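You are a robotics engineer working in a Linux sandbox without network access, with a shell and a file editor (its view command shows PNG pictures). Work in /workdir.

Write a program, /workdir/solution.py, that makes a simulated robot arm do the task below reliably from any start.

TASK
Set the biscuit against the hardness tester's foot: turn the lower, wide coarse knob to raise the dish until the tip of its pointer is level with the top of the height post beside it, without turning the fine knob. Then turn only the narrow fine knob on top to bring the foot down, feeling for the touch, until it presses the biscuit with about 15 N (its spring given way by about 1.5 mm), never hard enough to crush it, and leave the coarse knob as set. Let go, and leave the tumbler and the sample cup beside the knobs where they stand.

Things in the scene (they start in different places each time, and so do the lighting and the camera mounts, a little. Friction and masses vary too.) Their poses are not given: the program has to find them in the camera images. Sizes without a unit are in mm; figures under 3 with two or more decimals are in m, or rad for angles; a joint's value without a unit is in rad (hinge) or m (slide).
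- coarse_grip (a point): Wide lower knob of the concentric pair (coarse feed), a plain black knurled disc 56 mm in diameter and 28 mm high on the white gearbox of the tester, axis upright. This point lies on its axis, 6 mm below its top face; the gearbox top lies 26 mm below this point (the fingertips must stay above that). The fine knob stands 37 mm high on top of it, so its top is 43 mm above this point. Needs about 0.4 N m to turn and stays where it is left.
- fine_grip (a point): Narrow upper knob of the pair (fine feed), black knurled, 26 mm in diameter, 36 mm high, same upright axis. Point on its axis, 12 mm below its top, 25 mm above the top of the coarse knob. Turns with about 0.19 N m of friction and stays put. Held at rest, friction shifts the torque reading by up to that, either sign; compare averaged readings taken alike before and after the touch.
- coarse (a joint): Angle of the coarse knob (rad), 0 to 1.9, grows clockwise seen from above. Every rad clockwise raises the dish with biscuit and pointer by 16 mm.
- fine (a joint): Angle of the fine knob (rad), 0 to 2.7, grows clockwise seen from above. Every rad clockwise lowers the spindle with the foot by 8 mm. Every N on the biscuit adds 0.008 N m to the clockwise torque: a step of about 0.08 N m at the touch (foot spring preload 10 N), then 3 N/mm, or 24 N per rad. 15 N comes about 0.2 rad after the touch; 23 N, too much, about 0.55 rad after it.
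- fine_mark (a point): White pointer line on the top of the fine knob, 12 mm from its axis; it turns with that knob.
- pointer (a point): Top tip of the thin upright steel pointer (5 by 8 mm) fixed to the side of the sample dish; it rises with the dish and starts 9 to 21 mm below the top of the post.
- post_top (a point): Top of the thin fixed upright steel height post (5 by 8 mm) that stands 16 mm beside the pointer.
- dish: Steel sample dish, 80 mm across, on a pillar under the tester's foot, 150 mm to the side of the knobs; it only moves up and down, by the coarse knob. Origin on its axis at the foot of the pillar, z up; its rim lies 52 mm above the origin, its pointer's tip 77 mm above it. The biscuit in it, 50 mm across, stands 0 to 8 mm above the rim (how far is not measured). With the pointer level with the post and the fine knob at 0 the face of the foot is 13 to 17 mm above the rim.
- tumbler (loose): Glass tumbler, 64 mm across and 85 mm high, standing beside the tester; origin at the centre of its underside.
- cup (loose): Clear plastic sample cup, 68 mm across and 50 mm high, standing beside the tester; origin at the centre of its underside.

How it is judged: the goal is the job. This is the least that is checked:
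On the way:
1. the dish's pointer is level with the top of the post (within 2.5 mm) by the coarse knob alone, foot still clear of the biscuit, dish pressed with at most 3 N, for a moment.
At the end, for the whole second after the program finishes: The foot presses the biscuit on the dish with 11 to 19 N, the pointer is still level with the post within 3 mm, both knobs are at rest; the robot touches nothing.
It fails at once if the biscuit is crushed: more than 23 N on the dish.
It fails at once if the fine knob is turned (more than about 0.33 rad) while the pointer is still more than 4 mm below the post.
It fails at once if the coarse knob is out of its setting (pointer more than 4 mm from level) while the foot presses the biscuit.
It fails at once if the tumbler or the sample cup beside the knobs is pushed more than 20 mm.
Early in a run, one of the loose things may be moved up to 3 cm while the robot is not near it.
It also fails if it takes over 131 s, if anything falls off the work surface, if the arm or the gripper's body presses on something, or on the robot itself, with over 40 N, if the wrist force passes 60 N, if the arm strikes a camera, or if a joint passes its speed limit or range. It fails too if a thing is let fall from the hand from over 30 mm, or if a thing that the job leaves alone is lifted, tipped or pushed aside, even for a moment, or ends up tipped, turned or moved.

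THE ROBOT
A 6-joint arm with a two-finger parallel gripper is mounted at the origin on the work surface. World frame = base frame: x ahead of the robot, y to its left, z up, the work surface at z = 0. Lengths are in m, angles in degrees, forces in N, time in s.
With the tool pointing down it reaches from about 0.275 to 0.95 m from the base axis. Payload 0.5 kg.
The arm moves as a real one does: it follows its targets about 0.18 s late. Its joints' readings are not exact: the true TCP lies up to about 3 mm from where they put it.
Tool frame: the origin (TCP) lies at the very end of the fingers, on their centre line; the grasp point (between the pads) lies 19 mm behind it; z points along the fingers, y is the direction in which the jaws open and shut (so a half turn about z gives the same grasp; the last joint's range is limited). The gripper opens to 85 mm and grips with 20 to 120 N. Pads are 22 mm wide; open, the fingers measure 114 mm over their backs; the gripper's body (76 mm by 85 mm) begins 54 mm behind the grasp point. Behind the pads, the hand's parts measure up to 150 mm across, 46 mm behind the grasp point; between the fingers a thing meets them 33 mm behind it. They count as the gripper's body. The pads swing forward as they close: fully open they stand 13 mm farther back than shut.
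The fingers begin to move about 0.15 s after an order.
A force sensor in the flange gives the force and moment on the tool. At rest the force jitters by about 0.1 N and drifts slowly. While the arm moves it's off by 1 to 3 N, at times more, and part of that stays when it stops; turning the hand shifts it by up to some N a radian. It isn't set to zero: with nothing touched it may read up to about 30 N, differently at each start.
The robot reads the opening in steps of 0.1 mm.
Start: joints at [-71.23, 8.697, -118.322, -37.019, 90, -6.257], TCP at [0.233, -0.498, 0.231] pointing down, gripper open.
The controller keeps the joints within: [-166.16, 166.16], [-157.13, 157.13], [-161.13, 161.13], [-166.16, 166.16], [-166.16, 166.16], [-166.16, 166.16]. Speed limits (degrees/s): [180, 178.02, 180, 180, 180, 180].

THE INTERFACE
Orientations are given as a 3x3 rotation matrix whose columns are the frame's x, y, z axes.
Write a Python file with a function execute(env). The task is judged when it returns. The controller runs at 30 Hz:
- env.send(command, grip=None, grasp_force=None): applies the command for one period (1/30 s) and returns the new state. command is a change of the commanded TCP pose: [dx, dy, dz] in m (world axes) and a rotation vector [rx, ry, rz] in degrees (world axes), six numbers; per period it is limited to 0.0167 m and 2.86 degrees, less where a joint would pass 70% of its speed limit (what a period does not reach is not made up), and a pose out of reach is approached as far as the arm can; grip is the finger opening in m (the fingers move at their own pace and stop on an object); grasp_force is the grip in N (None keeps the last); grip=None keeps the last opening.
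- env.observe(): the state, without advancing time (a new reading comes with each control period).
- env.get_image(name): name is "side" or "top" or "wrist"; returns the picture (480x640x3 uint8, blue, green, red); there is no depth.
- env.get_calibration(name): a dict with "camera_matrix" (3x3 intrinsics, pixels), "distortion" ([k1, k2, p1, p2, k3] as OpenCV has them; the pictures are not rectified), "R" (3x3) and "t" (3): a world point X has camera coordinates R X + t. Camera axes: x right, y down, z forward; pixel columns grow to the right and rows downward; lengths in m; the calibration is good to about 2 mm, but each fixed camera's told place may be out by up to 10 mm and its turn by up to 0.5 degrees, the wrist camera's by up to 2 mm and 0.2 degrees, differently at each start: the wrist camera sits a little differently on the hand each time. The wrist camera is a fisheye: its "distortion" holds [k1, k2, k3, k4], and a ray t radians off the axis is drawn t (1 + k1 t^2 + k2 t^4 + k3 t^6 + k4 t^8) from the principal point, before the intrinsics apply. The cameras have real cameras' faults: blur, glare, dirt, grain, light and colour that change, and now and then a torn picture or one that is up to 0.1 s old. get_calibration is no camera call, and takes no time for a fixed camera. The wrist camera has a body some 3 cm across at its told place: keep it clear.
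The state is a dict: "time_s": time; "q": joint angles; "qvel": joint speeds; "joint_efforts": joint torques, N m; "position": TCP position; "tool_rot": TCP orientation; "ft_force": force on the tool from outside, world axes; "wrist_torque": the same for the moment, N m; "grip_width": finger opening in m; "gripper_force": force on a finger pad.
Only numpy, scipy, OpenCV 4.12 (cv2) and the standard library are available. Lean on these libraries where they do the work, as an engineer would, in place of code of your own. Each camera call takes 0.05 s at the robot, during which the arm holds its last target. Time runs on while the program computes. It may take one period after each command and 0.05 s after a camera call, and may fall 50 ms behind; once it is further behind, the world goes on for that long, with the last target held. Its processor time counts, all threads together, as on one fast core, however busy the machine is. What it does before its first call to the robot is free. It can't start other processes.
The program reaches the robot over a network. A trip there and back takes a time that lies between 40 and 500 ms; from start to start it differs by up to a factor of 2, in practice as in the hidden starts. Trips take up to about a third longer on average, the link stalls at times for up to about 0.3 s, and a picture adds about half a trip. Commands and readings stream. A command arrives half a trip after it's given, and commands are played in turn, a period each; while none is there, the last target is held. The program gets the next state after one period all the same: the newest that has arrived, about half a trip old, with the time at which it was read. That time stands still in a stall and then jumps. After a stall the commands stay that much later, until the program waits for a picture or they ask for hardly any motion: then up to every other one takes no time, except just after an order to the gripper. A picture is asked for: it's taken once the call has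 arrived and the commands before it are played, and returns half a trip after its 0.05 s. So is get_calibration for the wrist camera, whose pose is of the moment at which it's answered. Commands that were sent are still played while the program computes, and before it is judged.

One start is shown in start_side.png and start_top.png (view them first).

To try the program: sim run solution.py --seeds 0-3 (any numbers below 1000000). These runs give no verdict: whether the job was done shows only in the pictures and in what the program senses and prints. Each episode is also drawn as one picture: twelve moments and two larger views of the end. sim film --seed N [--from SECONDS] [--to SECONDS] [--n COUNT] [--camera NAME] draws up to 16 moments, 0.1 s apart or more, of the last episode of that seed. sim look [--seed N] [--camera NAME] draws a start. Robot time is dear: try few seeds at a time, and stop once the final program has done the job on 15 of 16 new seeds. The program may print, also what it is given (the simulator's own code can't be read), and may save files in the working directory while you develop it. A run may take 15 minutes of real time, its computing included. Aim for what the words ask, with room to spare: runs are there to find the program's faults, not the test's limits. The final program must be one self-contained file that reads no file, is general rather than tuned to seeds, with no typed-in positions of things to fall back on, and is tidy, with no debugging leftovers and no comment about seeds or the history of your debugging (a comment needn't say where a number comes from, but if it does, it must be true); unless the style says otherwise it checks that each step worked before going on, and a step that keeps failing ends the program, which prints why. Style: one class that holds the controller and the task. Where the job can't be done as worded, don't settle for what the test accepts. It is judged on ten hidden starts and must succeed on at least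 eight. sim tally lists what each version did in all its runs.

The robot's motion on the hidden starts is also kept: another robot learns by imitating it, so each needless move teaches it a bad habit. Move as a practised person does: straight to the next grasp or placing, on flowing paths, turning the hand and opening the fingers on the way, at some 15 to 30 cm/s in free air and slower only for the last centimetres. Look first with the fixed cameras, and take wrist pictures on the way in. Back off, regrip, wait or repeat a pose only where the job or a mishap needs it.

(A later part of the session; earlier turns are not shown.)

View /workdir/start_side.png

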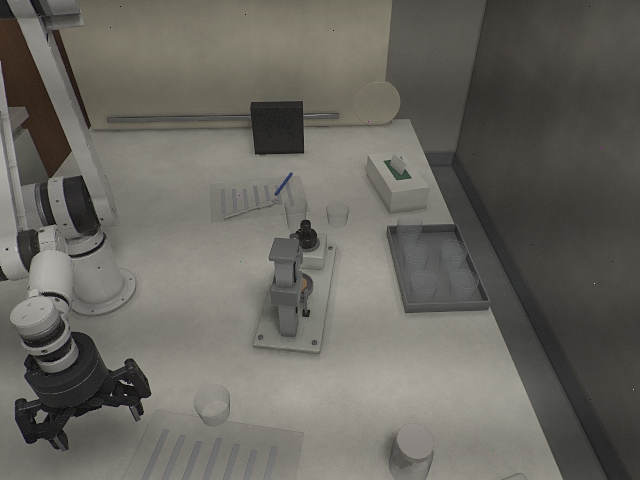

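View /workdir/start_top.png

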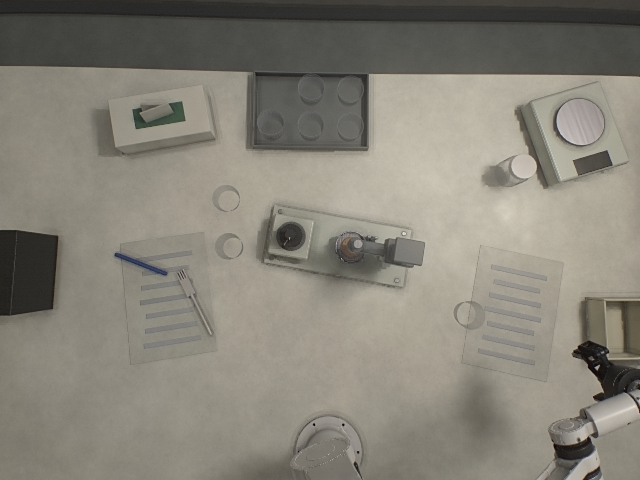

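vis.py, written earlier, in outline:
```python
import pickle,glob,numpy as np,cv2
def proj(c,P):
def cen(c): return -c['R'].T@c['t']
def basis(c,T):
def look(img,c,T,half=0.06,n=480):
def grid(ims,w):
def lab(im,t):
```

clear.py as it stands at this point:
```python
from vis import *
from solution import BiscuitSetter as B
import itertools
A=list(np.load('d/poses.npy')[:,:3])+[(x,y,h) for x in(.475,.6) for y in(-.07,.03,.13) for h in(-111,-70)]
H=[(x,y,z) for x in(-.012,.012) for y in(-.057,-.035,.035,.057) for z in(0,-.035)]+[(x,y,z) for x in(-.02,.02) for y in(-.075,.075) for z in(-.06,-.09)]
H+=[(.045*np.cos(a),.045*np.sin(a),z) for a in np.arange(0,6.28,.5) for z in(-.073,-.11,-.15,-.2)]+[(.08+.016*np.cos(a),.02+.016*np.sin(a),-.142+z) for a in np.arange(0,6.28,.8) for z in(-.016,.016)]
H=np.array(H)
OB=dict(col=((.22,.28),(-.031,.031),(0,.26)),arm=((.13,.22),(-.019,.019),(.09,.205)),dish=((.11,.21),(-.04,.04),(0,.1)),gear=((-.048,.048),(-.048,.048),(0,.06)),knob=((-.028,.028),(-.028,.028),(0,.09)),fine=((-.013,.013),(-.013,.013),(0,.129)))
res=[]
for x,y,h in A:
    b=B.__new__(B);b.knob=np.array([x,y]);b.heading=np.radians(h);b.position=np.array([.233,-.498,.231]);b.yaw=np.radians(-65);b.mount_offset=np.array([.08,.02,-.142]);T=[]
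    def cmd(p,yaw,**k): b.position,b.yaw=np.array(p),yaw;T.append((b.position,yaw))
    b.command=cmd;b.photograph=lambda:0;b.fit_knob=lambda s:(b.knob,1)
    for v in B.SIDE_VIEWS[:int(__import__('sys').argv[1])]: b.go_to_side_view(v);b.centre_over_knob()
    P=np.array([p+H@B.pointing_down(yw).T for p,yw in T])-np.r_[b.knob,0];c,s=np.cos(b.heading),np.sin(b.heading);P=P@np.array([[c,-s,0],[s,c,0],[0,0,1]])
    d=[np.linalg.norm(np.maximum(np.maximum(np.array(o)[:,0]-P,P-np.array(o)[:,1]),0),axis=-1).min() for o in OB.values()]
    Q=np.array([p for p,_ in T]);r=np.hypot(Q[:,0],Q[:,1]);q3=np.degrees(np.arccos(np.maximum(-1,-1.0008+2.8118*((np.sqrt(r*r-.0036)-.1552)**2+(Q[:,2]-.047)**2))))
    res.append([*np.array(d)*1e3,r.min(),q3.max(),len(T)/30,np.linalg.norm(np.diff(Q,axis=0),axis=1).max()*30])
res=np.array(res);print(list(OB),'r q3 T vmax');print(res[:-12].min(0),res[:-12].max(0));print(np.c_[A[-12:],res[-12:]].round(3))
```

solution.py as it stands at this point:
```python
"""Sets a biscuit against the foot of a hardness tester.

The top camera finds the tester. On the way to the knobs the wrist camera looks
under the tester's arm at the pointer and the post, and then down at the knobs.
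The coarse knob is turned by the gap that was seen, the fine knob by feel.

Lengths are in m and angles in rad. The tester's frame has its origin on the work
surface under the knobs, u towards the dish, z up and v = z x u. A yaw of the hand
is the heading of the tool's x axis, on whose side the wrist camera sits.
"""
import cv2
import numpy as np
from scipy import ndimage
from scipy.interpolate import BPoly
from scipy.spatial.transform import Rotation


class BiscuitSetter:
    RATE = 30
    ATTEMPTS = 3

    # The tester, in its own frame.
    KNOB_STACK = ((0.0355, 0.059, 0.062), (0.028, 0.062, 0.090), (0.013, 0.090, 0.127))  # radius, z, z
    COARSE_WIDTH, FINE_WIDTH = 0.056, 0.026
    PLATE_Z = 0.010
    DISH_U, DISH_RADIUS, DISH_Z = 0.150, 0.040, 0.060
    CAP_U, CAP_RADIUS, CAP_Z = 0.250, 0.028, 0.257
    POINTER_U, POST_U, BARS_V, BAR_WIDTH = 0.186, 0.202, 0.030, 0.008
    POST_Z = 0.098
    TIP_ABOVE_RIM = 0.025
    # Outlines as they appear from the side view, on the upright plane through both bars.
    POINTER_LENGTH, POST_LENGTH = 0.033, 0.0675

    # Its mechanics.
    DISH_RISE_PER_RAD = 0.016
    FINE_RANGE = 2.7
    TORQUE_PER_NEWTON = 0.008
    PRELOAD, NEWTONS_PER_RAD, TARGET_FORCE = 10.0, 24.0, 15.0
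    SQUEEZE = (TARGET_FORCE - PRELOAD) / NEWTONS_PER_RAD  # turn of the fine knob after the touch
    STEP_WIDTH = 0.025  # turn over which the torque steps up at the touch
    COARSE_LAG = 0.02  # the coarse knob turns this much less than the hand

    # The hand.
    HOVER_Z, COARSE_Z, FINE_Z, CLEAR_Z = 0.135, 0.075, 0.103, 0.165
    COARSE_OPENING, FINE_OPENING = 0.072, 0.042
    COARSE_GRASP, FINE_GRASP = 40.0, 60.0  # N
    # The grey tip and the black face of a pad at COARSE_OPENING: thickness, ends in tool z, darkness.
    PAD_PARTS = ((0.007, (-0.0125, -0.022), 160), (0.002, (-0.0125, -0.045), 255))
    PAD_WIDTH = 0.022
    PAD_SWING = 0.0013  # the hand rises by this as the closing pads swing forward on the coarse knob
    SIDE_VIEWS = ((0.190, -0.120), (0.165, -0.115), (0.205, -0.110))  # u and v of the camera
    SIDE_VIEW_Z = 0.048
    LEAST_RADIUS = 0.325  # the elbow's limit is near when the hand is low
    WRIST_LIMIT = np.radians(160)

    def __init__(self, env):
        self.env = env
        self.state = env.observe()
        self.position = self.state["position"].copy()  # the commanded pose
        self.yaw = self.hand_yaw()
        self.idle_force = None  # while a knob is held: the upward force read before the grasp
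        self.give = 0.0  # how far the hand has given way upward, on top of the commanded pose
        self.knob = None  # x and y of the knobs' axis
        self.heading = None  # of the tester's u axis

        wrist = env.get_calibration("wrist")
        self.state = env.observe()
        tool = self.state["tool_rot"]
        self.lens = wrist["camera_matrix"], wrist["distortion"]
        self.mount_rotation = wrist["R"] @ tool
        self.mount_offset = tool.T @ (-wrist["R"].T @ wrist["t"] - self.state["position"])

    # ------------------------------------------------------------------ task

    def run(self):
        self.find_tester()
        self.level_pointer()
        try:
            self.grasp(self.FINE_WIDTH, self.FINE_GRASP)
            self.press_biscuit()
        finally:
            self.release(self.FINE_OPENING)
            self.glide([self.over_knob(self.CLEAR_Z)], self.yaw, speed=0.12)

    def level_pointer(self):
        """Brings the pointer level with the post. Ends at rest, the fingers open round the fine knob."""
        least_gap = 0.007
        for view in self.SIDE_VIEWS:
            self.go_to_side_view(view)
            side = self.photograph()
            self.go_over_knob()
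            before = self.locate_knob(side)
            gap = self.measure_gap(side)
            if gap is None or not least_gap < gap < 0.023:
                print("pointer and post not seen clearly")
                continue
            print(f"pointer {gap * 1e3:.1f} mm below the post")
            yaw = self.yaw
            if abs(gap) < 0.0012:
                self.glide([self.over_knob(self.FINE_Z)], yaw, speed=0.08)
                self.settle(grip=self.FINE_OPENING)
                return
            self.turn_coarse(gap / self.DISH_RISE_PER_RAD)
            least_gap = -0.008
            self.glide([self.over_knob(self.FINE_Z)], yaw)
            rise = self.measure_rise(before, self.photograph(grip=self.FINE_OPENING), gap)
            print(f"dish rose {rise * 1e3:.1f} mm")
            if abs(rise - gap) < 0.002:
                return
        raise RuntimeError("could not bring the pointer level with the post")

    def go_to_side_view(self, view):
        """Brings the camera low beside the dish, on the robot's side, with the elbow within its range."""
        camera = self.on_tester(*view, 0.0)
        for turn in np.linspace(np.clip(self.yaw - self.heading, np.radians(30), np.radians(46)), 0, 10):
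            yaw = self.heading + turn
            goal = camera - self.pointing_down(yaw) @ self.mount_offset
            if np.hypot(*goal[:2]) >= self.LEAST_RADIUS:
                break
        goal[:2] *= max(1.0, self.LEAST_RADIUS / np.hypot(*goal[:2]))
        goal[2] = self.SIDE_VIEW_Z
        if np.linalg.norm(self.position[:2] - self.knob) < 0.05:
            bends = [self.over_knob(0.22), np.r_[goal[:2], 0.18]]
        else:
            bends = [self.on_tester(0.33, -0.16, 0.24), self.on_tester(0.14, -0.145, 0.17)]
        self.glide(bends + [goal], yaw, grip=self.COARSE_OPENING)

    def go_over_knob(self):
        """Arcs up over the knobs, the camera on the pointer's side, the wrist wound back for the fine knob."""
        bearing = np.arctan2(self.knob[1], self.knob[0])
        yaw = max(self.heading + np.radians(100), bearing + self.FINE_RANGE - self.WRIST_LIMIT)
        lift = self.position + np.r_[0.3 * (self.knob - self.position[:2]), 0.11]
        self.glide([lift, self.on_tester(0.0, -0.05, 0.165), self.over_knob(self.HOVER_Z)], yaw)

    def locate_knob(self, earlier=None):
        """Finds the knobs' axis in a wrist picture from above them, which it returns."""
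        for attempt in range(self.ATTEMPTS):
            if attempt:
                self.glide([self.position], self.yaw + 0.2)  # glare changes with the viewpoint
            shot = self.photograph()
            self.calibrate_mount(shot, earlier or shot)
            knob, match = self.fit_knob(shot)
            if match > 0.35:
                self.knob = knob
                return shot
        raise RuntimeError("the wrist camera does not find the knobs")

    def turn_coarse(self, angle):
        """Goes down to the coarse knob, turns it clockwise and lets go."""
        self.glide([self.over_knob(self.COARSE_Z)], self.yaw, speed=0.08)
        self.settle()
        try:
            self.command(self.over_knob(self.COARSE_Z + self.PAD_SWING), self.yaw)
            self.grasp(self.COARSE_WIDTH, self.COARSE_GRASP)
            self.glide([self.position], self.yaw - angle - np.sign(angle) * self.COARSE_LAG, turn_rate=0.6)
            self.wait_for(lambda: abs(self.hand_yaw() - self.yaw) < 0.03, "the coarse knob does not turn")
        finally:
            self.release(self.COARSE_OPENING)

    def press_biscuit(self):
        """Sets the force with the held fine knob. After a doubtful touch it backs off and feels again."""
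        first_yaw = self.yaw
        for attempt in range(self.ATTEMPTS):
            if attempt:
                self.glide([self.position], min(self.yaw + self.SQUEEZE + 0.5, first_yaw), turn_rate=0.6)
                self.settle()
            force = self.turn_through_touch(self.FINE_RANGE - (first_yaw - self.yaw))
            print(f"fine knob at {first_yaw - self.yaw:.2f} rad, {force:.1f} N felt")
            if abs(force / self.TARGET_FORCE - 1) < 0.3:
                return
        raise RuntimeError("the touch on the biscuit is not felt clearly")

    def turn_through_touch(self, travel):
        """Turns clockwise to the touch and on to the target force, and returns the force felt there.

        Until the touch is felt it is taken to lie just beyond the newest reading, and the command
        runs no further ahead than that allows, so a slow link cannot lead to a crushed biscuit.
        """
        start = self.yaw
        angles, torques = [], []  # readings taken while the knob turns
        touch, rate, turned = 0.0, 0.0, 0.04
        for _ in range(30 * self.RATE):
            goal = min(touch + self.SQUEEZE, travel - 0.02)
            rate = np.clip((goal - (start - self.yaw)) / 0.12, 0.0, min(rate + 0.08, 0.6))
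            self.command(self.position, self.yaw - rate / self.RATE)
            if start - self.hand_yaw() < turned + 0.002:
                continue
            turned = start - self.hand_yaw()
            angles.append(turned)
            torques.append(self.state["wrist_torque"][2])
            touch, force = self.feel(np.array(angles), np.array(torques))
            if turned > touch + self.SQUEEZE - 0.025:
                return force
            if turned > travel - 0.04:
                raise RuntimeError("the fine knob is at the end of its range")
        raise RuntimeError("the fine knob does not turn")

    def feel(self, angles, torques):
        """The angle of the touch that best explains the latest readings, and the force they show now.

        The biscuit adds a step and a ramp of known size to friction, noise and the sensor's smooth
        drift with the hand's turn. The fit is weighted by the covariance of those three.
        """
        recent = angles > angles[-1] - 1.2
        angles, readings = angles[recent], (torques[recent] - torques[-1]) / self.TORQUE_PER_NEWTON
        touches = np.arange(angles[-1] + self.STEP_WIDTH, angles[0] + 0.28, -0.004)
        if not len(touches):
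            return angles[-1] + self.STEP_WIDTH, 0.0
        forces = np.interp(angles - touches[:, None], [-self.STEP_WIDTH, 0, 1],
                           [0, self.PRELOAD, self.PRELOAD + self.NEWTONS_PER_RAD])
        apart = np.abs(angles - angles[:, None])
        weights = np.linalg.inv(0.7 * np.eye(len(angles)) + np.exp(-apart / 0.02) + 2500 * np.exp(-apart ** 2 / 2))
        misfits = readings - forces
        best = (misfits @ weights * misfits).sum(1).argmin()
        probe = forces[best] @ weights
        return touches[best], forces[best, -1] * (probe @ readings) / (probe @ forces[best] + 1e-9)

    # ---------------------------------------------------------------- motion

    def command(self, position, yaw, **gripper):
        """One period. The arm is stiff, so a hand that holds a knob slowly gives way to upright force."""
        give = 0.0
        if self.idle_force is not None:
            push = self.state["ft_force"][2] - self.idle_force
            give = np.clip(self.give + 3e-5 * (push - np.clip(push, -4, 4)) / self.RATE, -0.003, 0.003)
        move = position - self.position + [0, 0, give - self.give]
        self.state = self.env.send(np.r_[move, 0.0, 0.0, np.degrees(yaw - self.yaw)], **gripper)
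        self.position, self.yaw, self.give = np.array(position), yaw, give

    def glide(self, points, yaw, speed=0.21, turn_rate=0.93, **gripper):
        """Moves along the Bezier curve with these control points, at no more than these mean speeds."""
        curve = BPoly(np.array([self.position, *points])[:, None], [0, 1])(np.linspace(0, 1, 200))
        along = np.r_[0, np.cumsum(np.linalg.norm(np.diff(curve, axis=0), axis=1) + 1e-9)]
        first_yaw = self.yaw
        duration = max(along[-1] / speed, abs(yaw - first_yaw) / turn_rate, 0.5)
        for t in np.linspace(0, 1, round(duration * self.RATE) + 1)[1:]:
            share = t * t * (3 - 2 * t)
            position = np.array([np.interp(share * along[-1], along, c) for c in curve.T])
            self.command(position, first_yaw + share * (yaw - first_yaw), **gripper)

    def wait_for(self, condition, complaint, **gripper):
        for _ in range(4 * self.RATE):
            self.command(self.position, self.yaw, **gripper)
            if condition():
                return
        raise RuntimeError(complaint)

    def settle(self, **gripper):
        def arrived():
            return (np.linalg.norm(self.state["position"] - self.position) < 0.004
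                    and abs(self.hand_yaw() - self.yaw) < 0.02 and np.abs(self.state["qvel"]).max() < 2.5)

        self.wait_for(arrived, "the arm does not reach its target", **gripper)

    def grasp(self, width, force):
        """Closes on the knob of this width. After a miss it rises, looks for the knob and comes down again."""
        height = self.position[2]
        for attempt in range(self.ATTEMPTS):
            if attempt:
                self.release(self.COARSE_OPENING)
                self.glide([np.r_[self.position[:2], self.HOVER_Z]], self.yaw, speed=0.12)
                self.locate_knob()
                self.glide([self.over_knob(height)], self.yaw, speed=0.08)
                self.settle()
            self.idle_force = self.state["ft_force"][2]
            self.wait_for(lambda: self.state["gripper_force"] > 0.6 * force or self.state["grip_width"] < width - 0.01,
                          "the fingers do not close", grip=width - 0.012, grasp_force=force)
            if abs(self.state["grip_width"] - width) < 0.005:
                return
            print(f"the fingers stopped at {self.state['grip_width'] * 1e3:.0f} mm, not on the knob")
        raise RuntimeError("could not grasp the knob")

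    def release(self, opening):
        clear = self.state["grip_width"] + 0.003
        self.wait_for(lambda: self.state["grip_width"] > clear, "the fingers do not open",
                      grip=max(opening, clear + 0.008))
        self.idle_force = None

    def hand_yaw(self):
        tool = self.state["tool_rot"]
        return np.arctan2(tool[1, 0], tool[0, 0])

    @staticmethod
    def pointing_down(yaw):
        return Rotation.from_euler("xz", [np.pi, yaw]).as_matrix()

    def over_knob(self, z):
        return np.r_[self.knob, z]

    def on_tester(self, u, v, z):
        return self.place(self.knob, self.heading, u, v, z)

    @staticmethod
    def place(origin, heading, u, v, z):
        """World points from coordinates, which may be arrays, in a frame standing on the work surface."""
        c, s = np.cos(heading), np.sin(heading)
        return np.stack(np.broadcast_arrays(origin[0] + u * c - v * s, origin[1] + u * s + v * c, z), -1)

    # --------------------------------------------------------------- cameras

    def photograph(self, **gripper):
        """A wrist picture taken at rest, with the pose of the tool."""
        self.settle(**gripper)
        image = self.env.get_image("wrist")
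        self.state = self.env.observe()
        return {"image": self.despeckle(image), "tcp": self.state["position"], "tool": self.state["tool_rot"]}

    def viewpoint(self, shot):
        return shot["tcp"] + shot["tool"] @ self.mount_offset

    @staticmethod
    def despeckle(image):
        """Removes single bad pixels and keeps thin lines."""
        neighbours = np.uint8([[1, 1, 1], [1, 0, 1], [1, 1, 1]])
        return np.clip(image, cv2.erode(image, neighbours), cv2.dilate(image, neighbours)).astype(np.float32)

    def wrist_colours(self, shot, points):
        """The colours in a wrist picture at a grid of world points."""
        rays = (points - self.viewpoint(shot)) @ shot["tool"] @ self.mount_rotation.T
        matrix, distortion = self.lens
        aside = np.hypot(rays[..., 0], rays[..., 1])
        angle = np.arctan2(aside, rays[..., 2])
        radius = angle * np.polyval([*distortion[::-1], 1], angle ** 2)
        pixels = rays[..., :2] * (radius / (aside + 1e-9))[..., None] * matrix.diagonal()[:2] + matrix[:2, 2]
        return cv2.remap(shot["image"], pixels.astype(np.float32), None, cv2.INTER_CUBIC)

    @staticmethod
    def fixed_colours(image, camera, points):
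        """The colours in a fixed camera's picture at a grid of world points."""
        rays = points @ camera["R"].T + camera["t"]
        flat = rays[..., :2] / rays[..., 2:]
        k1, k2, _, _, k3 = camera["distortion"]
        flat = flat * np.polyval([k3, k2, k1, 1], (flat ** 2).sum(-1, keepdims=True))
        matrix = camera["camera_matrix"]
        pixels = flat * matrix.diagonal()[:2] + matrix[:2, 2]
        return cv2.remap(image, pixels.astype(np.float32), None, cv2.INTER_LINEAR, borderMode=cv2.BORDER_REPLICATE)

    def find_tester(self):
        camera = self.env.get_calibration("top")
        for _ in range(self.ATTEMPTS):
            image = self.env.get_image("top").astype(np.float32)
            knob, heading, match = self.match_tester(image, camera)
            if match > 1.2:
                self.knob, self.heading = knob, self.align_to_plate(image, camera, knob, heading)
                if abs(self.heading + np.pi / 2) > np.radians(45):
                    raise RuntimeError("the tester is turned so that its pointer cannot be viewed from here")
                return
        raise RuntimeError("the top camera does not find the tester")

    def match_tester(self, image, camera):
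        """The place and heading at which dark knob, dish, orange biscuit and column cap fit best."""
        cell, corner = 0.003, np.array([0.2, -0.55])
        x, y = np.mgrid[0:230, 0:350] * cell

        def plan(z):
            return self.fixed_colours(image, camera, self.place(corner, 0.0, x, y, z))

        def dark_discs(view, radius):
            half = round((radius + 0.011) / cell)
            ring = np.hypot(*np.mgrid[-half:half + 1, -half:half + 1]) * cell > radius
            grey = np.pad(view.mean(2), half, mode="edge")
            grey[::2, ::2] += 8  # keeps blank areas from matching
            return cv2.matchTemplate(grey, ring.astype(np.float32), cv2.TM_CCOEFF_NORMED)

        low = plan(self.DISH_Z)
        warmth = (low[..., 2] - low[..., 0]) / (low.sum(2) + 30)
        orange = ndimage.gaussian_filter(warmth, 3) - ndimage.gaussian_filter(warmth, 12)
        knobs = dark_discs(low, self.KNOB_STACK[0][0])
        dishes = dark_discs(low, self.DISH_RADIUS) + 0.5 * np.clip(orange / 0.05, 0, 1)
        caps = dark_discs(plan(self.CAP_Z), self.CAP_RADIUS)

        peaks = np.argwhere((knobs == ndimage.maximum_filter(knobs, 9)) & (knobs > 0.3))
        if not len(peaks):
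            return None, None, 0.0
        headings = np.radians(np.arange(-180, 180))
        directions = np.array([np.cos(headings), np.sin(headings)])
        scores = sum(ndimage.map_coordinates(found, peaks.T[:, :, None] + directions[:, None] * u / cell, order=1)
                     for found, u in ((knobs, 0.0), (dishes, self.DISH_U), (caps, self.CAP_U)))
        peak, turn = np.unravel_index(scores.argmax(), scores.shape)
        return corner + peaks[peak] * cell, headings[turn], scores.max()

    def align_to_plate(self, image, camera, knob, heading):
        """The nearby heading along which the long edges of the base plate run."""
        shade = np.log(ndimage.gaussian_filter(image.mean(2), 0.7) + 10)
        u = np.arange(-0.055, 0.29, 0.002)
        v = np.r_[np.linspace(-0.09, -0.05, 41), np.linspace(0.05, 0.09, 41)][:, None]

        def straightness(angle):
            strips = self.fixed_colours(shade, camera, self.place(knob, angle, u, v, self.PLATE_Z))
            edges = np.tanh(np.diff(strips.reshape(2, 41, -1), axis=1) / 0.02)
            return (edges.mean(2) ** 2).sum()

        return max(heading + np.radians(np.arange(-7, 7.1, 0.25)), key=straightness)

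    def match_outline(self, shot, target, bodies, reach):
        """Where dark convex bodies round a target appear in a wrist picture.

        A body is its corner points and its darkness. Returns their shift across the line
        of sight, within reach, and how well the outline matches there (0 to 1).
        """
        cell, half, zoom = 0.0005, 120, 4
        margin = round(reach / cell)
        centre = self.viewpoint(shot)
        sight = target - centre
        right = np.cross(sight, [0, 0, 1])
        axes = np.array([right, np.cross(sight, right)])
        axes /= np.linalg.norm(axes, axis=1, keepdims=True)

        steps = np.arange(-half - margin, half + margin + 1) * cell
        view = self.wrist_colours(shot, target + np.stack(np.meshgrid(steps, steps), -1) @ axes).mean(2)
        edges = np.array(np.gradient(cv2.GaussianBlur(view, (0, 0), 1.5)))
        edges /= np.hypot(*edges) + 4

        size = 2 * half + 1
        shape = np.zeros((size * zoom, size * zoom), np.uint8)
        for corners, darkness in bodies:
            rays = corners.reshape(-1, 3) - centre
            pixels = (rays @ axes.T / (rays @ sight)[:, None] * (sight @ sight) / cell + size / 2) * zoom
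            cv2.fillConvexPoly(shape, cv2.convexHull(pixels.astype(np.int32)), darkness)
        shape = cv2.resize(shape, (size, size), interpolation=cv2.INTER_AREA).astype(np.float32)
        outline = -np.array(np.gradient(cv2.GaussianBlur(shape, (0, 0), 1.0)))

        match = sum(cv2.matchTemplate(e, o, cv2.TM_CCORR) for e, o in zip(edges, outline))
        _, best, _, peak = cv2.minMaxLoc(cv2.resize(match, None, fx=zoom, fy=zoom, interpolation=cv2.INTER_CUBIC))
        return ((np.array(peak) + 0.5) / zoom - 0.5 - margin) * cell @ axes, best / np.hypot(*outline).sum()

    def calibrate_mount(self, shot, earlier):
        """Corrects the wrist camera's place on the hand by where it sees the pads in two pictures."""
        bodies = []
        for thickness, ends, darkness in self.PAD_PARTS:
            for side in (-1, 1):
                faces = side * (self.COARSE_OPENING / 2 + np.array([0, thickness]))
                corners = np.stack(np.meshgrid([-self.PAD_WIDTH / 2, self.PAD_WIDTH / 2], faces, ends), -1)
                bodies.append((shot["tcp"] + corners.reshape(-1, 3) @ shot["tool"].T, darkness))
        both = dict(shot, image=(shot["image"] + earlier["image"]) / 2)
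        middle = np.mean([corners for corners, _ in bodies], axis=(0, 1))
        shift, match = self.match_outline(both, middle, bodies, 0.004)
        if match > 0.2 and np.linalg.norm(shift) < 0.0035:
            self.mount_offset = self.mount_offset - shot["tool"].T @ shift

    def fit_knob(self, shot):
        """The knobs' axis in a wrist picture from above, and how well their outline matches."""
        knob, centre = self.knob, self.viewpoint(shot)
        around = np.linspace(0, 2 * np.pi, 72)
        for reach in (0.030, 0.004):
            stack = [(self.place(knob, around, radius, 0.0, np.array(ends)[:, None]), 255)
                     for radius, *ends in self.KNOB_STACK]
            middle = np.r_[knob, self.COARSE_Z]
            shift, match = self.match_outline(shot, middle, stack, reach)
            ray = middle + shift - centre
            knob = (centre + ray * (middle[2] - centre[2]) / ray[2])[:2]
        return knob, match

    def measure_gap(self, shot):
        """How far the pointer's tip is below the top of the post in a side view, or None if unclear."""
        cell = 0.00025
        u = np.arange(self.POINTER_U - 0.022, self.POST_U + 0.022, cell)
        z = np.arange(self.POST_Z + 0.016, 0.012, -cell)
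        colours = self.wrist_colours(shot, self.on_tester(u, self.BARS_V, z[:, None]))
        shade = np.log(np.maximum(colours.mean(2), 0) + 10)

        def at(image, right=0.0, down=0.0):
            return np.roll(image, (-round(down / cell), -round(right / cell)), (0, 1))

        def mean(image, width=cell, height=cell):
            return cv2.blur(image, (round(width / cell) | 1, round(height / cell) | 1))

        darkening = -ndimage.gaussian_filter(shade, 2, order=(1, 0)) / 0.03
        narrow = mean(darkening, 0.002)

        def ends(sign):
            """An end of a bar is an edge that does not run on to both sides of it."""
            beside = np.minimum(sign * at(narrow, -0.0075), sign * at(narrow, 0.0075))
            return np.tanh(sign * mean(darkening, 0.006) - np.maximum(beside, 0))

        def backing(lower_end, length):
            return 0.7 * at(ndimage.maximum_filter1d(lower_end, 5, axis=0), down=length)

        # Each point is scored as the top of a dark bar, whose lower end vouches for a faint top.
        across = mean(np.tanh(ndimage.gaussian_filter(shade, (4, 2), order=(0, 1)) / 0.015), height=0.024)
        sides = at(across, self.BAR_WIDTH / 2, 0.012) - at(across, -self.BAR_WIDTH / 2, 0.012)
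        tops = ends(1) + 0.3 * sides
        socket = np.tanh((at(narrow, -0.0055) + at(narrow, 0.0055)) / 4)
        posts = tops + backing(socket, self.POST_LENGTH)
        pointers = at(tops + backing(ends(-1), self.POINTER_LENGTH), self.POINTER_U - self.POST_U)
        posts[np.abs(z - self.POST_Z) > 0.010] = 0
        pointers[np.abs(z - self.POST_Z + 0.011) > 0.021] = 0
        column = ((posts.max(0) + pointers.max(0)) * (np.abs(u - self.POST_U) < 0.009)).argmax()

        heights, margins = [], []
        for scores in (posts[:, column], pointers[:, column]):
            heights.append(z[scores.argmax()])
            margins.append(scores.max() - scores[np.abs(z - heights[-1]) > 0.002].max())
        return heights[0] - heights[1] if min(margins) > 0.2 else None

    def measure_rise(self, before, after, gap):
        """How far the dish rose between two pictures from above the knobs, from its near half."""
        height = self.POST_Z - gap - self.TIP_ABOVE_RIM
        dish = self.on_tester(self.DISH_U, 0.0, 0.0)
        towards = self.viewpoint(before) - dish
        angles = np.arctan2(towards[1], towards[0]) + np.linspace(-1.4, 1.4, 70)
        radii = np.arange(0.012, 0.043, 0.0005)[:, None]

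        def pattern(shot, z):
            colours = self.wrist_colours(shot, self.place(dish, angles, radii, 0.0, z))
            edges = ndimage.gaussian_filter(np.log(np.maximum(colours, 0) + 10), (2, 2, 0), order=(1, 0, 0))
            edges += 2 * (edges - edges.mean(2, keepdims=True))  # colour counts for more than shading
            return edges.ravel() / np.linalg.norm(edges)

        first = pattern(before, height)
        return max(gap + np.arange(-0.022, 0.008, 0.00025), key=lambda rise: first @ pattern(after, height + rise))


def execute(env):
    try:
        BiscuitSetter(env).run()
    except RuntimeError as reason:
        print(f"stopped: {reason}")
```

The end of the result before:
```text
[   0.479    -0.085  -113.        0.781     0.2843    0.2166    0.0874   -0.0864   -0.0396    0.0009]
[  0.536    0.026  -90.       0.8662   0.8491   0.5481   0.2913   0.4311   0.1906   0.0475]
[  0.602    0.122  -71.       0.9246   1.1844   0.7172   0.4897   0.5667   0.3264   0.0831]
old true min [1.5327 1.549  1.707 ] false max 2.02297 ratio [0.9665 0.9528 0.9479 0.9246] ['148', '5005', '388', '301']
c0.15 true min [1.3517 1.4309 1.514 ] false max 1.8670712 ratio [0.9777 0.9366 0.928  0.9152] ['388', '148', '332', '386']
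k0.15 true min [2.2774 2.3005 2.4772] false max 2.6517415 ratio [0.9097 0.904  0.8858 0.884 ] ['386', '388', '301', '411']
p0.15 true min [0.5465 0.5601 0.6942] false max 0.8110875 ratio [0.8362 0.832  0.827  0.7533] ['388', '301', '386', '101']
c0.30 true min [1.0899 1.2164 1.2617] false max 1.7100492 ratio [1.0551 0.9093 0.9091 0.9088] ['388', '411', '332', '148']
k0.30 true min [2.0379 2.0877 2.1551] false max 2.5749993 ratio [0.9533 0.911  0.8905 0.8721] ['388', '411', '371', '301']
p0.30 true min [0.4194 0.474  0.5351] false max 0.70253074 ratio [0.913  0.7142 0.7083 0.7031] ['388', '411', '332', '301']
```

```bash
cd /workdir; python3 - <<'E'
s=open('solution.py').read()
def rep(a,b,new):
    global s
    i=s.index(a);j=s.index(b,i);s=s[:i]+new+s[j:]
rep('    def find_tester','    def match_outline','''    def find_tester(self):
        camera = self.env.get_calibration("top")
        for _ in range(self.ATTEMPTS):
            fits = self.fit_tester(self.env.get_image("top").astype(np.float32), camera)
            match, self.knob, self.heading = max(fits, key=lambda fit: fit[0])
            if match > 0.8:
                if abs(self.heading + np.pi / 2) > np.radians(45):
                    raise RuntimeError("the tester is turned so that its pointer cannot be viewed from here")
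                return
        raise RuntimeError("the top camera does not find the tester")

    def fit_tester(self, image, camera):
        """A few (match, knob, heading) at which dark knob, dish, orange biscuit, column cap and plate fit."""
        cell, corner = 0.003, np.array([0.2, -0.55])
        x, y = np.mgrid[0:230, 0:350] * cell

        def plan(z):
            return self.fixed_colours(image, camera, self.place(corner, 0.0, x, y, z))

        def dark_discs(view, radius, contrast):
            half = round((radius + 0.011) / cell)
            ring = np.float32(np.hypot(*np.mgrid[-half:half + 1, -half:half + 1]) * cell > radius)
            grey = np.pad(view.mean(2), half, mode="edge")
            darker = cv2.matchTemplate(np.log(grey + 10), ring / ring.sum() - (1 - ring) / (1 - ring).sum(),
                                       cv2.TM_CCORR)
            return cv2.matchTemplate(grey, ring, cv2.TM_CCOEFF_NORMED) * np.tanh(np.maximum(darker, 0) / contrast)

        low = plan(self.DISH_Z)
        warmth = (low[..., 2] - low[..., 0]) / (low.sum(2) + 30)
        orange = ndimage.gaussian_filter(warmth, 3) - ndimage.gaussian_filter(warmth, 12)
        knobs = dark_discs(low, self.KNOB_STACK[0][0], 0.2)
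        dishes = dark_discs(low, self.DISH_RADIUS, 0.08) + 0.5 * np.clip(orange / 0.05, 0, 1)
        caps = dark_discs(plan(self.CAP_Z), self.CAP_RADIUS, 0.08)

        peaks = np.argwhere((knobs == ndimage.maximum_filter(knobs, 9)) & (knobs > 0.6 * knobs.max()))[:200]
        headings = np.radians(np.arange(-180, 180))
        directions = np.array([np.cos(headings), np.sin(headings)])

        def at(found, u):
            return ndimage.map_coordinates(found, peaks.T[:, :, None] + directions[:, None] * u / cell, order=1)

        scores = at(knobs, 0.0) * (at(dishes, self.DISH_U) + at(caps, self.CAP_U))
        scores[scores < ndimage.maximum_filter1d(scores, 21, mode="wrap")] = 0
        fits = []
        for peak, turn in zip(*np.unravel_index(np.argsort(scores, axis=None)[-3:], scores.shape)):
            knob = corner + peaks[peak] * cell
            straightness, heading = self.align_to_plate(image, camera, knob, headings[turn])
            fits.append((scores[peak, turn] * straightness, knob, heading))
        return fits

    def align_to_plate(self, image, camera, knob, heading):
        """How clearly the long edges of the base plate show, and the nearby heading along which they run."""
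        shade = np.log(ndimage.gaussian_filter(image.mean(2), 0.7) + 10)
        u = np.arange(-0.055, 0.29, 0.002)
        v = np.r_[np.linspace(-0.09, -0.05, 41), np.linspace(0.05, 0.09, 41)][:, None]

        def straightness(angle):
            strips = self.fixed_colours(shade, camera, self.place(knob, angle, u, v, self.PLATE_Z))
            edges = np.tanh(np.diff(strips.reshape(2, 41, -1), axis=1) / 0.02)
            return 2 * np.sqrt((edges.mean(2) ** 2).sum(1).prod())

        return max((straightness(angle), angle) for angle in heading + np.radians(np.arange(-7, 7.1, 0.25)))

''')
open('solution.py','w').write(s)
E
cat > topeval2.py <<'E'
from vis import *
from solution import BiscuitSetter as B
import time
c=pickle.load(open(sorted(glob.glob('d/p0_*'))[0],'rb'))['top_c'];b=B.__new__(B);fs=sorted(glob.glob('tops/*'));ref=np.load('d/poses.npy');R=[]
for f,r in zip(fs,ref):
    t=time.process_time();F=b.fit_tester(cv2.imread(f).astype(np.float32),c);t=time.process_time()-t
    ok=[np.linalg.norm(k-r[:2])<.02 and abs(np.degrees(h)-r[2])<9 for m,k,h in F];best=max(F,key=lambda x:x[0])
    R.append([max([x[0] for x,o in zip(F,ok) if o]+[0]),max([x[0] for x,o in zip(F,ok) if not o]+[0]),t,np.degrees(best[2])-r[2],np.degrees(best[2])])
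R=np.array(R);m=R[:,1]/R[:,0];k=np.argsort(-m)[:5];print('true',np.sort(R[:,0])[:5],np.median(R[:,0]),'false',np.sort(R[:,1])[-5:],'ratio',m[k],[fs[i] for i in k],'cpu',R[:,2].mean(),R[:,3].min(),R[:,3].max(),R[:,4].min(),R[:,4].max())
ims=[cv2.imread(fs[i])[130:340,170:490] for i in list(k[:4])+list(np.argsort(R[:,0])[:4])];cv2.imwrite('a.png',grid(ims,4))
for f in sorted(glob.glob('d/p[23]_*')):
    o=pickle.load(open(f,'rb'));print(np.degrees(max(b.fit_tester(o['top'].astype(np.float32),o['c']),key=lambda x:x[0])[2]).round(2),end=' ')
E
OMP_NUM_THREADS=1 python3 topeval2.py
```

View /workdir/a.png

```text
true [ 7.1054  8.6174 10.3986 10.4021 10.7541] 23.961753845214844 false [10.6756 11.2673 11.3083 11.3349 11.3782] ratio [0.8002 0.6631 0.5815 0.5473 0.4912] ['tops/388.png', 'tops/332.png', 'tops/143.png', 'tops/437.png', 'tops/315.png'] cpu 0.5981659568109461 0.0 7.0 -111.50000000000001 -70.25
-109.75 -108.5 -86.5 -78.75 -72.0 -94.75 -99.0 -107.25 -79.0
```

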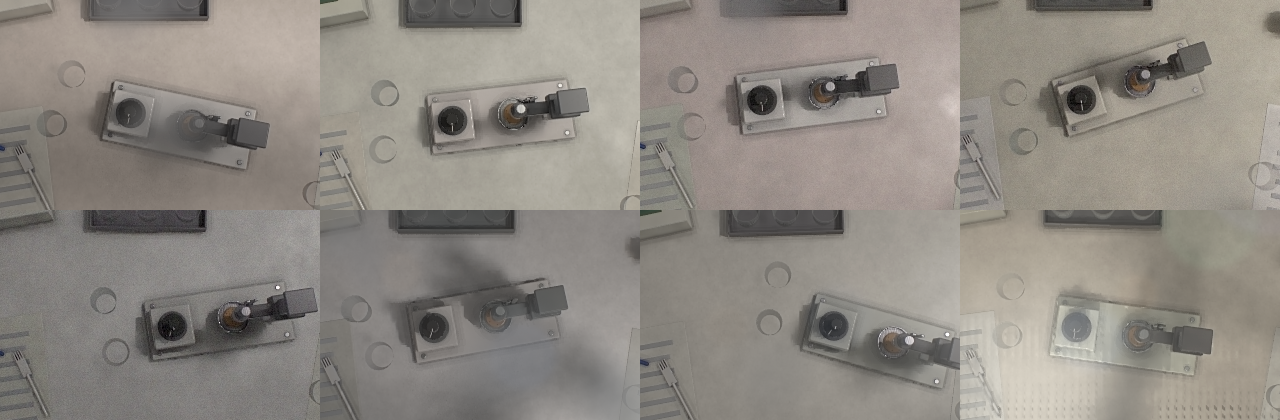

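```bash
cd /workdir; sed -i 's/np.radians(np.arange(-7, 7.1, 0.25))/np.radians(np.linspace(-10, 10, 61))/; s/if match > 0.8:/if match > 3:/' solution.py; OMP_NUM_THREADS=1 python3 topeval2.py; echo; awk 'length>120' solution.py; sim run solution.py --seeds 5005,6000-6007 | grep -v drawn
```

```text
true [ 0.      8.6691 10.3986 10.4752 10.7769] 23.961753845214844 false [11.2923 11.319  11.3272 11.3372 17.7734] ratio [   inf 0.8009 0.6593 0.5821 0.5473] ['tops/149.png', 'tops/388.png', 'tops/332.png', 'tops/143.png', 'tops/437.png'] cpu 0.5071253061442783 0.0 9.0 -111.33333333333334 -70.33333333333334
-109.67 -108.67 -86.67 -78.67 -72.0 -94.67 -99.0 -107.33 -79.0 
seed 5005: ran (23.52 s, 0.72 s of it while the program computed)
  peaks (forces smoothed over 0.04 s; joint_speed as a share of its limit): {'wrist_N': 17.0, 'joint_speed': 0.41}
  printed:
    pointer 18.3 mm below the post
    dish rose 18.3 mm
    fine knob at 1.10 rad, 14.7 N felt
seed 6000: ran (25.48 s, 0.37 s of it while the program computed)
  peaks (forces smoothed over 0.04 s; joint_speed as a share of its limit): {'wrist_N': 20.1, 'joint_speed': 0.41}
  printed:
    pointer 16.5 mm below the post
    dish rose 16.5 mm
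    fine knob at 1.83 rad, 14.7 N felt
seed 6001: ran (19.66 s, 0.47 s of it while the program computed)
  peaks (forces smoothed over 0.04 s; joint_speed as a share of its limit): {'wrist_N': 23.09, 'joint_speed': 0.39}
  printed:
    pointer 10.8 mm below the post
    dish rose 10.3 mm
    fine knob at 1.43 rad, 14.3 N felt
seed 6002: ran (23.65 s, 0.41 s of it while the program computed)
  peaks (forces smoothed over 0.04 s; joint_speed as a share of its limit): {'wrist_N': 17.12, 'joint_speed': 0.39}
  printed:
    pointer 11.5 mm below the post
    dish rose 12.5 mm
    fine knob at 1.46 rad, 18.5 N felt
seed 6003: ran (25.18 s, 0.28 s of it while the program computed)
  peaks (forces smoothed over 0.04 s; joint_speed as a share of its limit): {'wrist_N': 17.61, 'joint_speed': 0.39}
  printed:
    pointer 13.5 mm below the post
    dish rose 13.0 mm
    fine knob at 2.15 rad, 14.0 N felt
seed 6004: ran (21.19 s, 0.28 s of it while the program computed)
  peaks (forces smoothed over 0.04 s; joint_speed as a share of its limit): {'wrist_N': 21.28, 'joint_speed': 0.41}
  printed:
    pointer 16.8 mm below the post
    dish rose 17.0 mm
    fine knob at 1.21 rad, 15.0 N felt
seed 6005: ran (22.5 s, 0.29 s of it while the program computed)
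  peaks (forces smoothed over 0.04 s; joint_speed as a share of its limit): {'wrist_N': 21.18, 'joint_speed': 0.4}
  printed:
    pointer 11.3 mm below the post
    dish rose 11.5 mm
    fine knob at 1.87 rad, 15.6 N felt
seed 6006: ran (21.04 s, 0.26 s of it while the program computed)
  peaks (forces smoothed over 0.04 s; joint_speed as a share of its limit): {'wrist_N': 20.87, 'joint_speed': 0.41}
  printed:
    pointer 18.5 mm below the post
    dish rose 18.8 mm
    fine knob at 1.23 rad, 16.2 N felt
seed 6007: ran (22.42 s, 0.28 s of it while the program computed)
  peaks (forces smoothed over 0.04 s; joint_speed as a share of its limit): {'wrist_N': 20.15, 'joint_speed': 0.41}
  printed:
    pointer 18.0 mm below the post
    dish rose 18.8 mm
    fine knob at 1.55 rad, 17.1 N felt
9 run
/workdir/topeval2.py:9: RuntimeWarning: divide by zero encountered in divide
  R=np.array(R);m=R[:,1]/R[:,0];k=np.argsort(-m)[:5];print('true',np.sort(R[:,0])[:5],np.median(R[:,0]),'false',np.sort(R[:,1])[-5:],'ratio',m[k],[fs[i] for i in k],'cpu',R[:,2].mean(),R[:,3].min(),R[:,3].max(),R[:,4].min(),R[:,4].max())
```

```bash
cd /workdir; python3 - <<'E'
from vis import *
from solution import BiscuitSetter as B
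c=pickle.load(open(sorted(glob.glob('d/p0_*'))[0],'rb'))['top_c'];b=B.__new__(B);im=cv2.imread('tops/149.png').astype(np.float32)
m,k,h=max(b.fit_tester(im,c),key=lambda x:x[0]);w=b.fixed_colours(im,c,b.place(k,h,np.arange(-.1,.35,.0005),np.arange(.12,-.12,-.0005)[:,None],.01)).astype(np.uint8);w[[100,380],::3]=(0,0,255);cv2.imwrite('a.png',w)
E
sim run solution.py --seeds 6008-6015; sim tally
```

View /workdir/a.png

```text
seed 6008: ran (20.12 s, 1.18 s of it while the program computed)
  peaks (forces smoothed over 0.04 s; joint_speed as a share of its limit): {'wrist_N': 21.19, 'joint_speed': 0.4}
  printed:
    pointer 16.0 mm below the post
    dish rose 17.0 mm
    fine knob at 0.80 rad, 14.1 N felt
seed 6009: ran (23.07 s, 0.6 s of it while the program computed)
  peaks (forces smoothed over 0.04 s; joint_speed as a share of its limit): {'wrist_N': 20.05, 'joint_speed': 0.39}
  printed:
    pointer 9.8 mm below the post
    dish rose 9.3 mm
    fine knob at 2.05 rad, 18.9 N felt
seed 6010: ran (21.82 s, 0.59 s of it while the program computed)
  peaks (forces smoothed over 0.04 s; joint_speed as a share of its limit): {'wrist_N': 19.98, 'joint_speed': 0.41}
  printed:
    pointer 15.3 mm below the post
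    dish rose 14.8 mm
    fine knob at 1.59 rad, 14.9 N felt
seed 6011: ran (24.64 s, 0.33 s of it while the program computed)
  peaks (forces smoothed over 0.04 s; joint_speed as a share of its limit): {'wrist_N': 21.09, 'joint_speed': 0.39}
  printed:
    pointer 13.8 mm below the post
    dish rose 13.8 mm
    fine knob at 1.51 rad, 15.2 N felt
seed 6012: ran (23.25 s, 0.37 s of it while the program computed)
  peaks (forces smoothed over 0.04 s; joint_speed as a share of its limit): {'wrist_N': 19.09, 'joint_speed': 0.41}
  printed:
    pointer 18.8 mm below the post
    dish rose 19.0 mm
    fine knob at 1.51 rad, 14.5 N felt
seed 6013: ran (22.67 s, 0.32 s of it while the program computed)
  peaks (forces smoothed over 0.04 s; joint_speed as a share of its limit): {'wrist_N': 20.67, 'joint_speed': 0.4}
  printed:
    pointer 11.3 mm below the post
    dish rose 11.5 mm
    fine knob at 1.90 rad, 16.2 N felt
seed 6014: ran (25.35 s, 0.35 s of it while the program computed)
  peaks (forces smoothed over 0.04 s; joint_speed as a share of its limit): {'wrist_N': 17.01, 'joint_speed': 0.36}
  printed:
    pointer 12.8 mm below the post
    dish rose 12.0 mm
    fine knob at 1.57 rad, 15.1 N felt
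seed 6015: ran (22.77 s, 0.78 s of it while the program computed)
  peaks (forces smoothed over 0.04 s; joint_speed as a share of its limit): {'wrist_N': 23.19, 'joint_speed': 0.4}
  printed:
    pointer 12.3 mm below the post
    dish rose 12.8 mm
    fine knob at 1.86 rad, 14.2 N felt
seed 6008 drawn, picture: /workdir/pics/film_58_6008.png
seed 6009 drawn, picture: /workdir/pics/film_58_6009.png
seed 6010 drawn, picture: /workdir/pics/film_58_6010.png
seed 6011 drawn, picture: /workdir/pics/film_58_6011.png
seed 6012 drawn, picture: /workdir/pics/film_58_6012.png
seed 6013 drawn, picture: /workdir/pics/film_58_6013.png
seed 6014 drawn, picture: /workdir/pics/film_58_6014.png
seed 6015 drawn, picture: /workdir/pics/film_58_6015.png
8 run
versions 1-2: 3 runs
version 3, probe2.py: 1 runs, on seeds 0; peak wrist force 12 N, highest fall 0 mm, largest shift of a thing to be left alone 0 mm
version 4, probe3.py: 8 runs, on seeds 1,3-6,8-9,11; peak wrist force 1 N, highest fall 0 mm, largest shift of a thing to be left alone 0 mm
version 5, probe4.py: 1 runs, on seeds 5; peak wrist force 0 N, highest fall 0 mm, largest shift of a thing to be left alone 0 mm
version 6, dev.py: 3 runs, on seeds 0-1,11; peak wrist force 60 N, highest fall 0 mm, largest shift of a thing to be left alone 0 mm
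version 7, dev.py: 3 runs, on seeds 0-1,11; peak wrist force 26 N, highest fall 0 mm, largest shift of a thing to be left alone 0 mm
version 8, dev.py: 3 runs, on seeds 101,120,150; peak wrist force 48 N, highest fall 0 mm, largest shift of a thing to be left alone 0 mm
version 9, dev.py: 3 runs, on seeds 101,120,150; peak wrist force 40 N, highest fall 0 mm, largest shift of a thing to be left alone 0 mm
version 10, dev.py: 4 runs, on seeds 150,200-202; peak wrist force 22 N, highest fall 0 mm, largest shift of a thing to be left alone 0 mm
version 11, inj.py: 1 runs, on seeds 203; peak wrist force 20 N, highest fall 0 mm, largest shift of a thing to be left alone 0 mm
version 12, dev.py: 3 runs, on seeds 9,134,5005; peak wrist force 22 N, highest fall 0 mm, largest shift of a thing to be left alone 0 mm
version 13, solution.py: 8 runs, on seeds 5000-5007; peak wrist force 23 N, highest fall 0 mm, largest shift of a thing to be left alone 0 mm
version 14, solution.py as it stands: 17 runs, on seeds 5005,6000-6015; peak wrist force 23 N, highest fall 0 mm, largest shift of a thing to be left alone 0 mm
```

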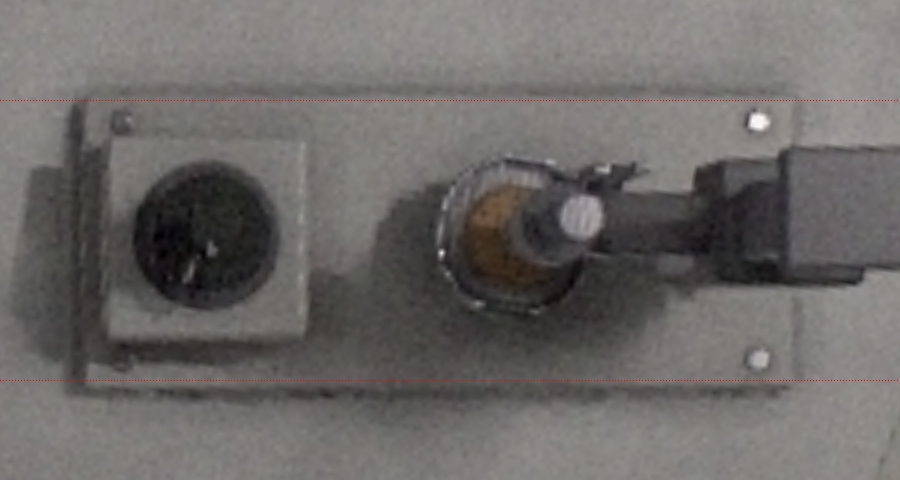

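```bash
cd /workdir; rm -f d/r_*; (cat solution.py; echo "AFTER=1"; cat wrap.py) > dev.py; sim run dev.py --seeds 6002,6009 | grep -v drawn; python3 - <<'E'
from vis import *
ims=[]
for f in sorted(glob.glob('d/r_*')):
    o=pickle.load(open(f,'rb'));t0=[m[1] for m in o['marks'] if m[0]=='press'][0];L=[l for l in o['log'] if l['time_s']>=t0 and l['gripper_force']>30]
    y=np.array([np.arctan2(l['tool_rot'][1,0],l['tool_rot'][0,0]) for l in L]);a=y[0]-y;m=np.array([l['wrist_torque'][2] for l in L]);k=a>.05
    ims.append(plot([(f,m[k])],a[k],[('end-0.208',a[-1]-.208)],H=350,W=1200))
cv2.imwrite('a.png',np.vstack(ims))
E
```

View /workdir/a.png

View /workdir/pics/film_58_6012.png

```text
seed 6002: ran (27.75 s, 0.3 s of it while the program computed)
  peaks (forces smoothed over 0.04 s; joint_speed as a share of its limit): {'wrist_N': 16.85, 'joint_speed': 0.39}
  printed:
    knob [0.5456 0.0169] 0.73 mount  shift [-8.4 -0.1] heading -86.3
    pointer 11.5 mm below the post
    torque -0.13 w 0.057936
    dish rose 12.3 mm
    fine knob at 1.46 rad, 17.3 N felt
    done at 22.0083
    FINAL GAP mm 0.0
    /workdir/d/r_545_16.pkl
seed 6009: ran (31.47 s, 0.26 s of it while the program computed)
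  peaks (forces smoothed over 0.04 s; joint_speed as a share of its limit): {'wrist_N': 19.94, 'joint_speed': 0.43}
  printed:
    knob [0.5064 0.0388] 0.75 mount  shift [6.4 3.8] heading -76.3
    pointer 9.5 mm below the post
    torque -0.09 w 0.059058
    dish rose 8.8 mm
    fine knob at 2.08 rad, 20.1 N felt
    fine knob at 2.09 rad, 16.5 N felt
    done at 26.2083
    FINAL GAP mm 0.75
    /workdir/d/r_506_38.pkl
2 run
```

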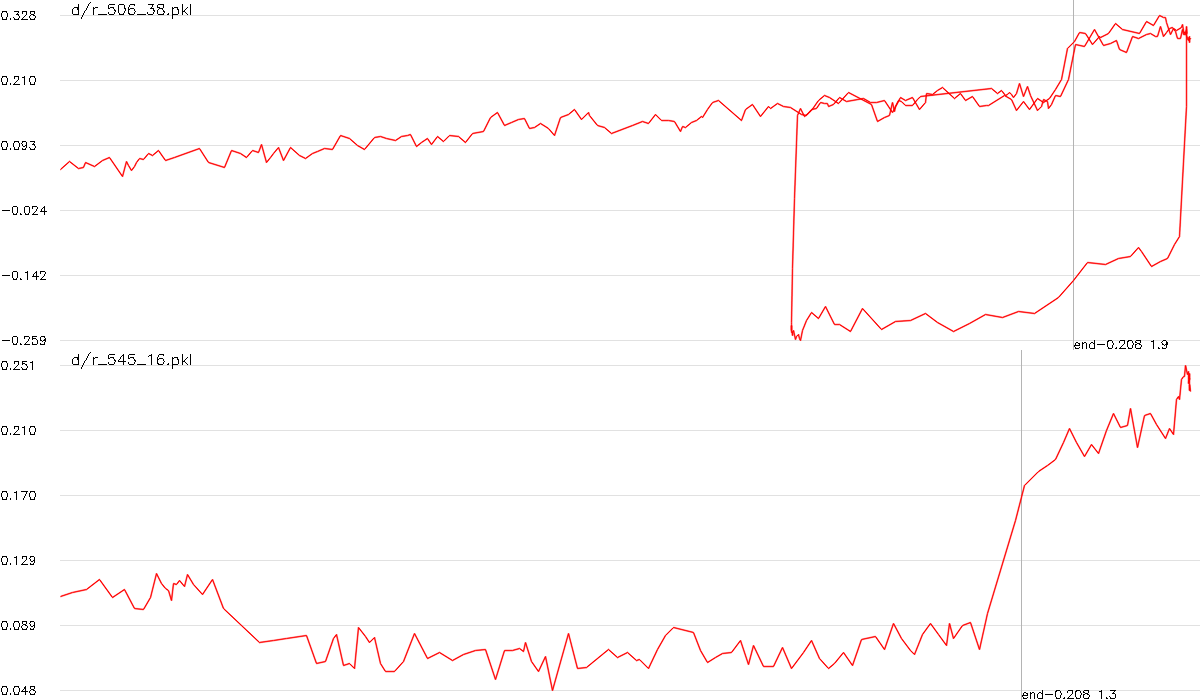

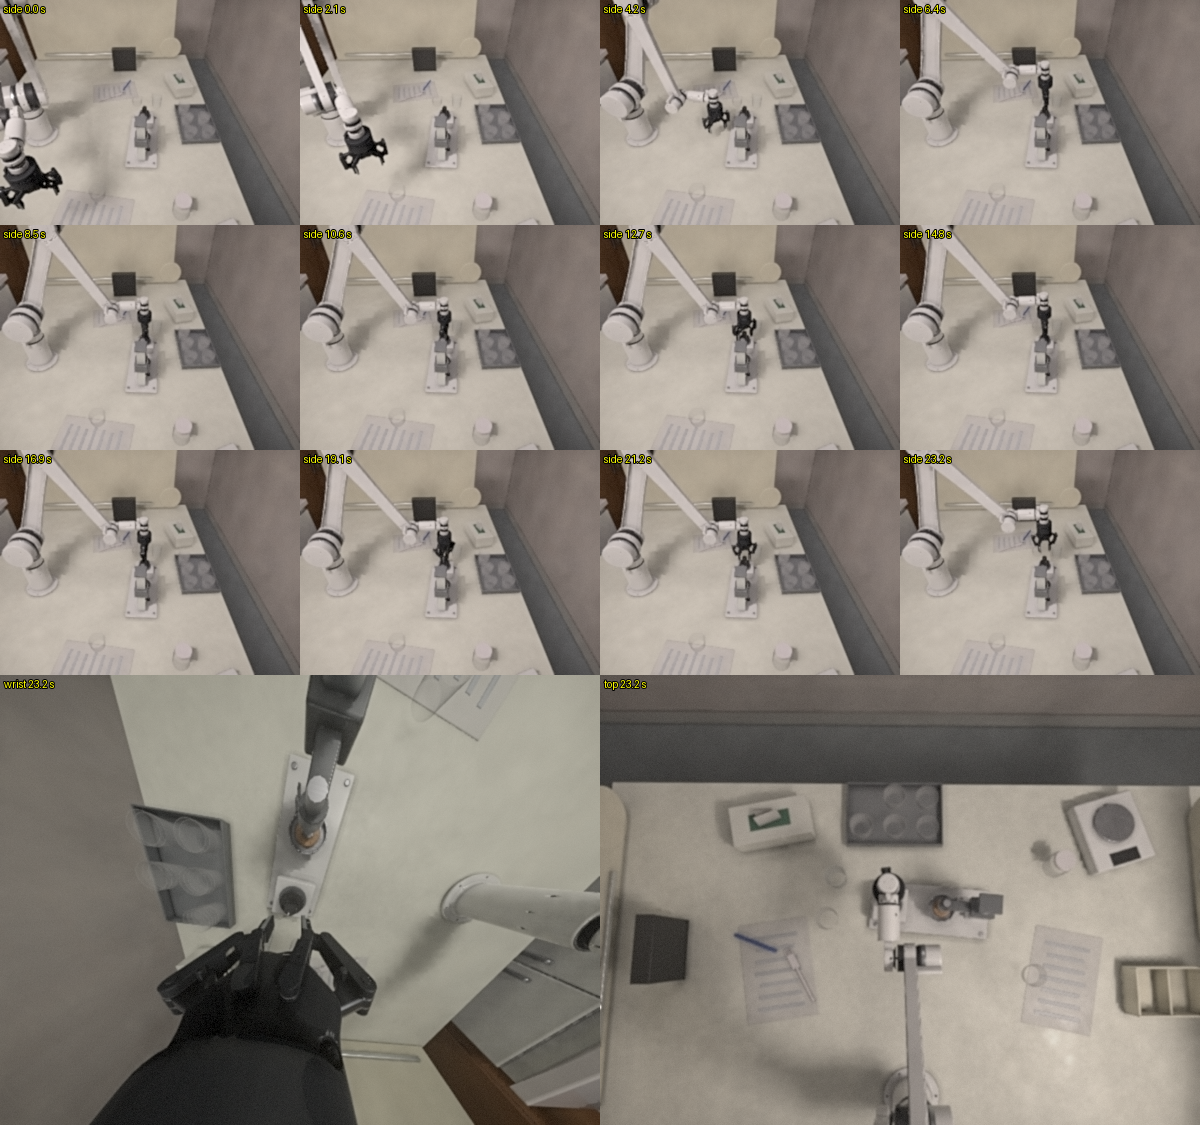

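```bash
cd /workdir; mkdir -p scratch; for f in *.py; do [ $f = solution.py ] || mv $f scratch/; done; mv d tops a.png b.png scratch/; rm -rf __pycache__; grep -nE "dbg|seed|open\(|pickle" solution.py; grep -c "^class " solution.py; for n in $(grep -oE "\b[A-Z][A-Z_]{3,}\b" solution.py | sort -u); do [ $(grep -ow $n solution.py | wc -l) -lt 2 ] && echo unused $n; done; wc -l solution.py; sim tally | tail -3; ls
```

```text
1
unused BORDER_REPLICATE
unused INTER_AREA
unused INTER_LINEAR
unused TM_CCOEFF_NORMED
524 solution.py
version 13, solution.py: 8 runs, on seeds 5000-5007; peak wrist force 23 N, highest fall 0 mm, largest shift of a thing to be left alone 0 mm
version 14, solution.py as it stands: 17 runs, on seeds 5005,6000-6015; peak wrist force 23 N, highest fall 0 mm, largest shift of a thing to be left alone 0 mm
version 15, dev.py: 2 runs, on seeds 6002,6009; peak wrist force 20 N, highest fall 0 mm, largest shift of a thing to be left alone 0 mm
pics
scratch
solution.py
start_side.png
start_top.png
```

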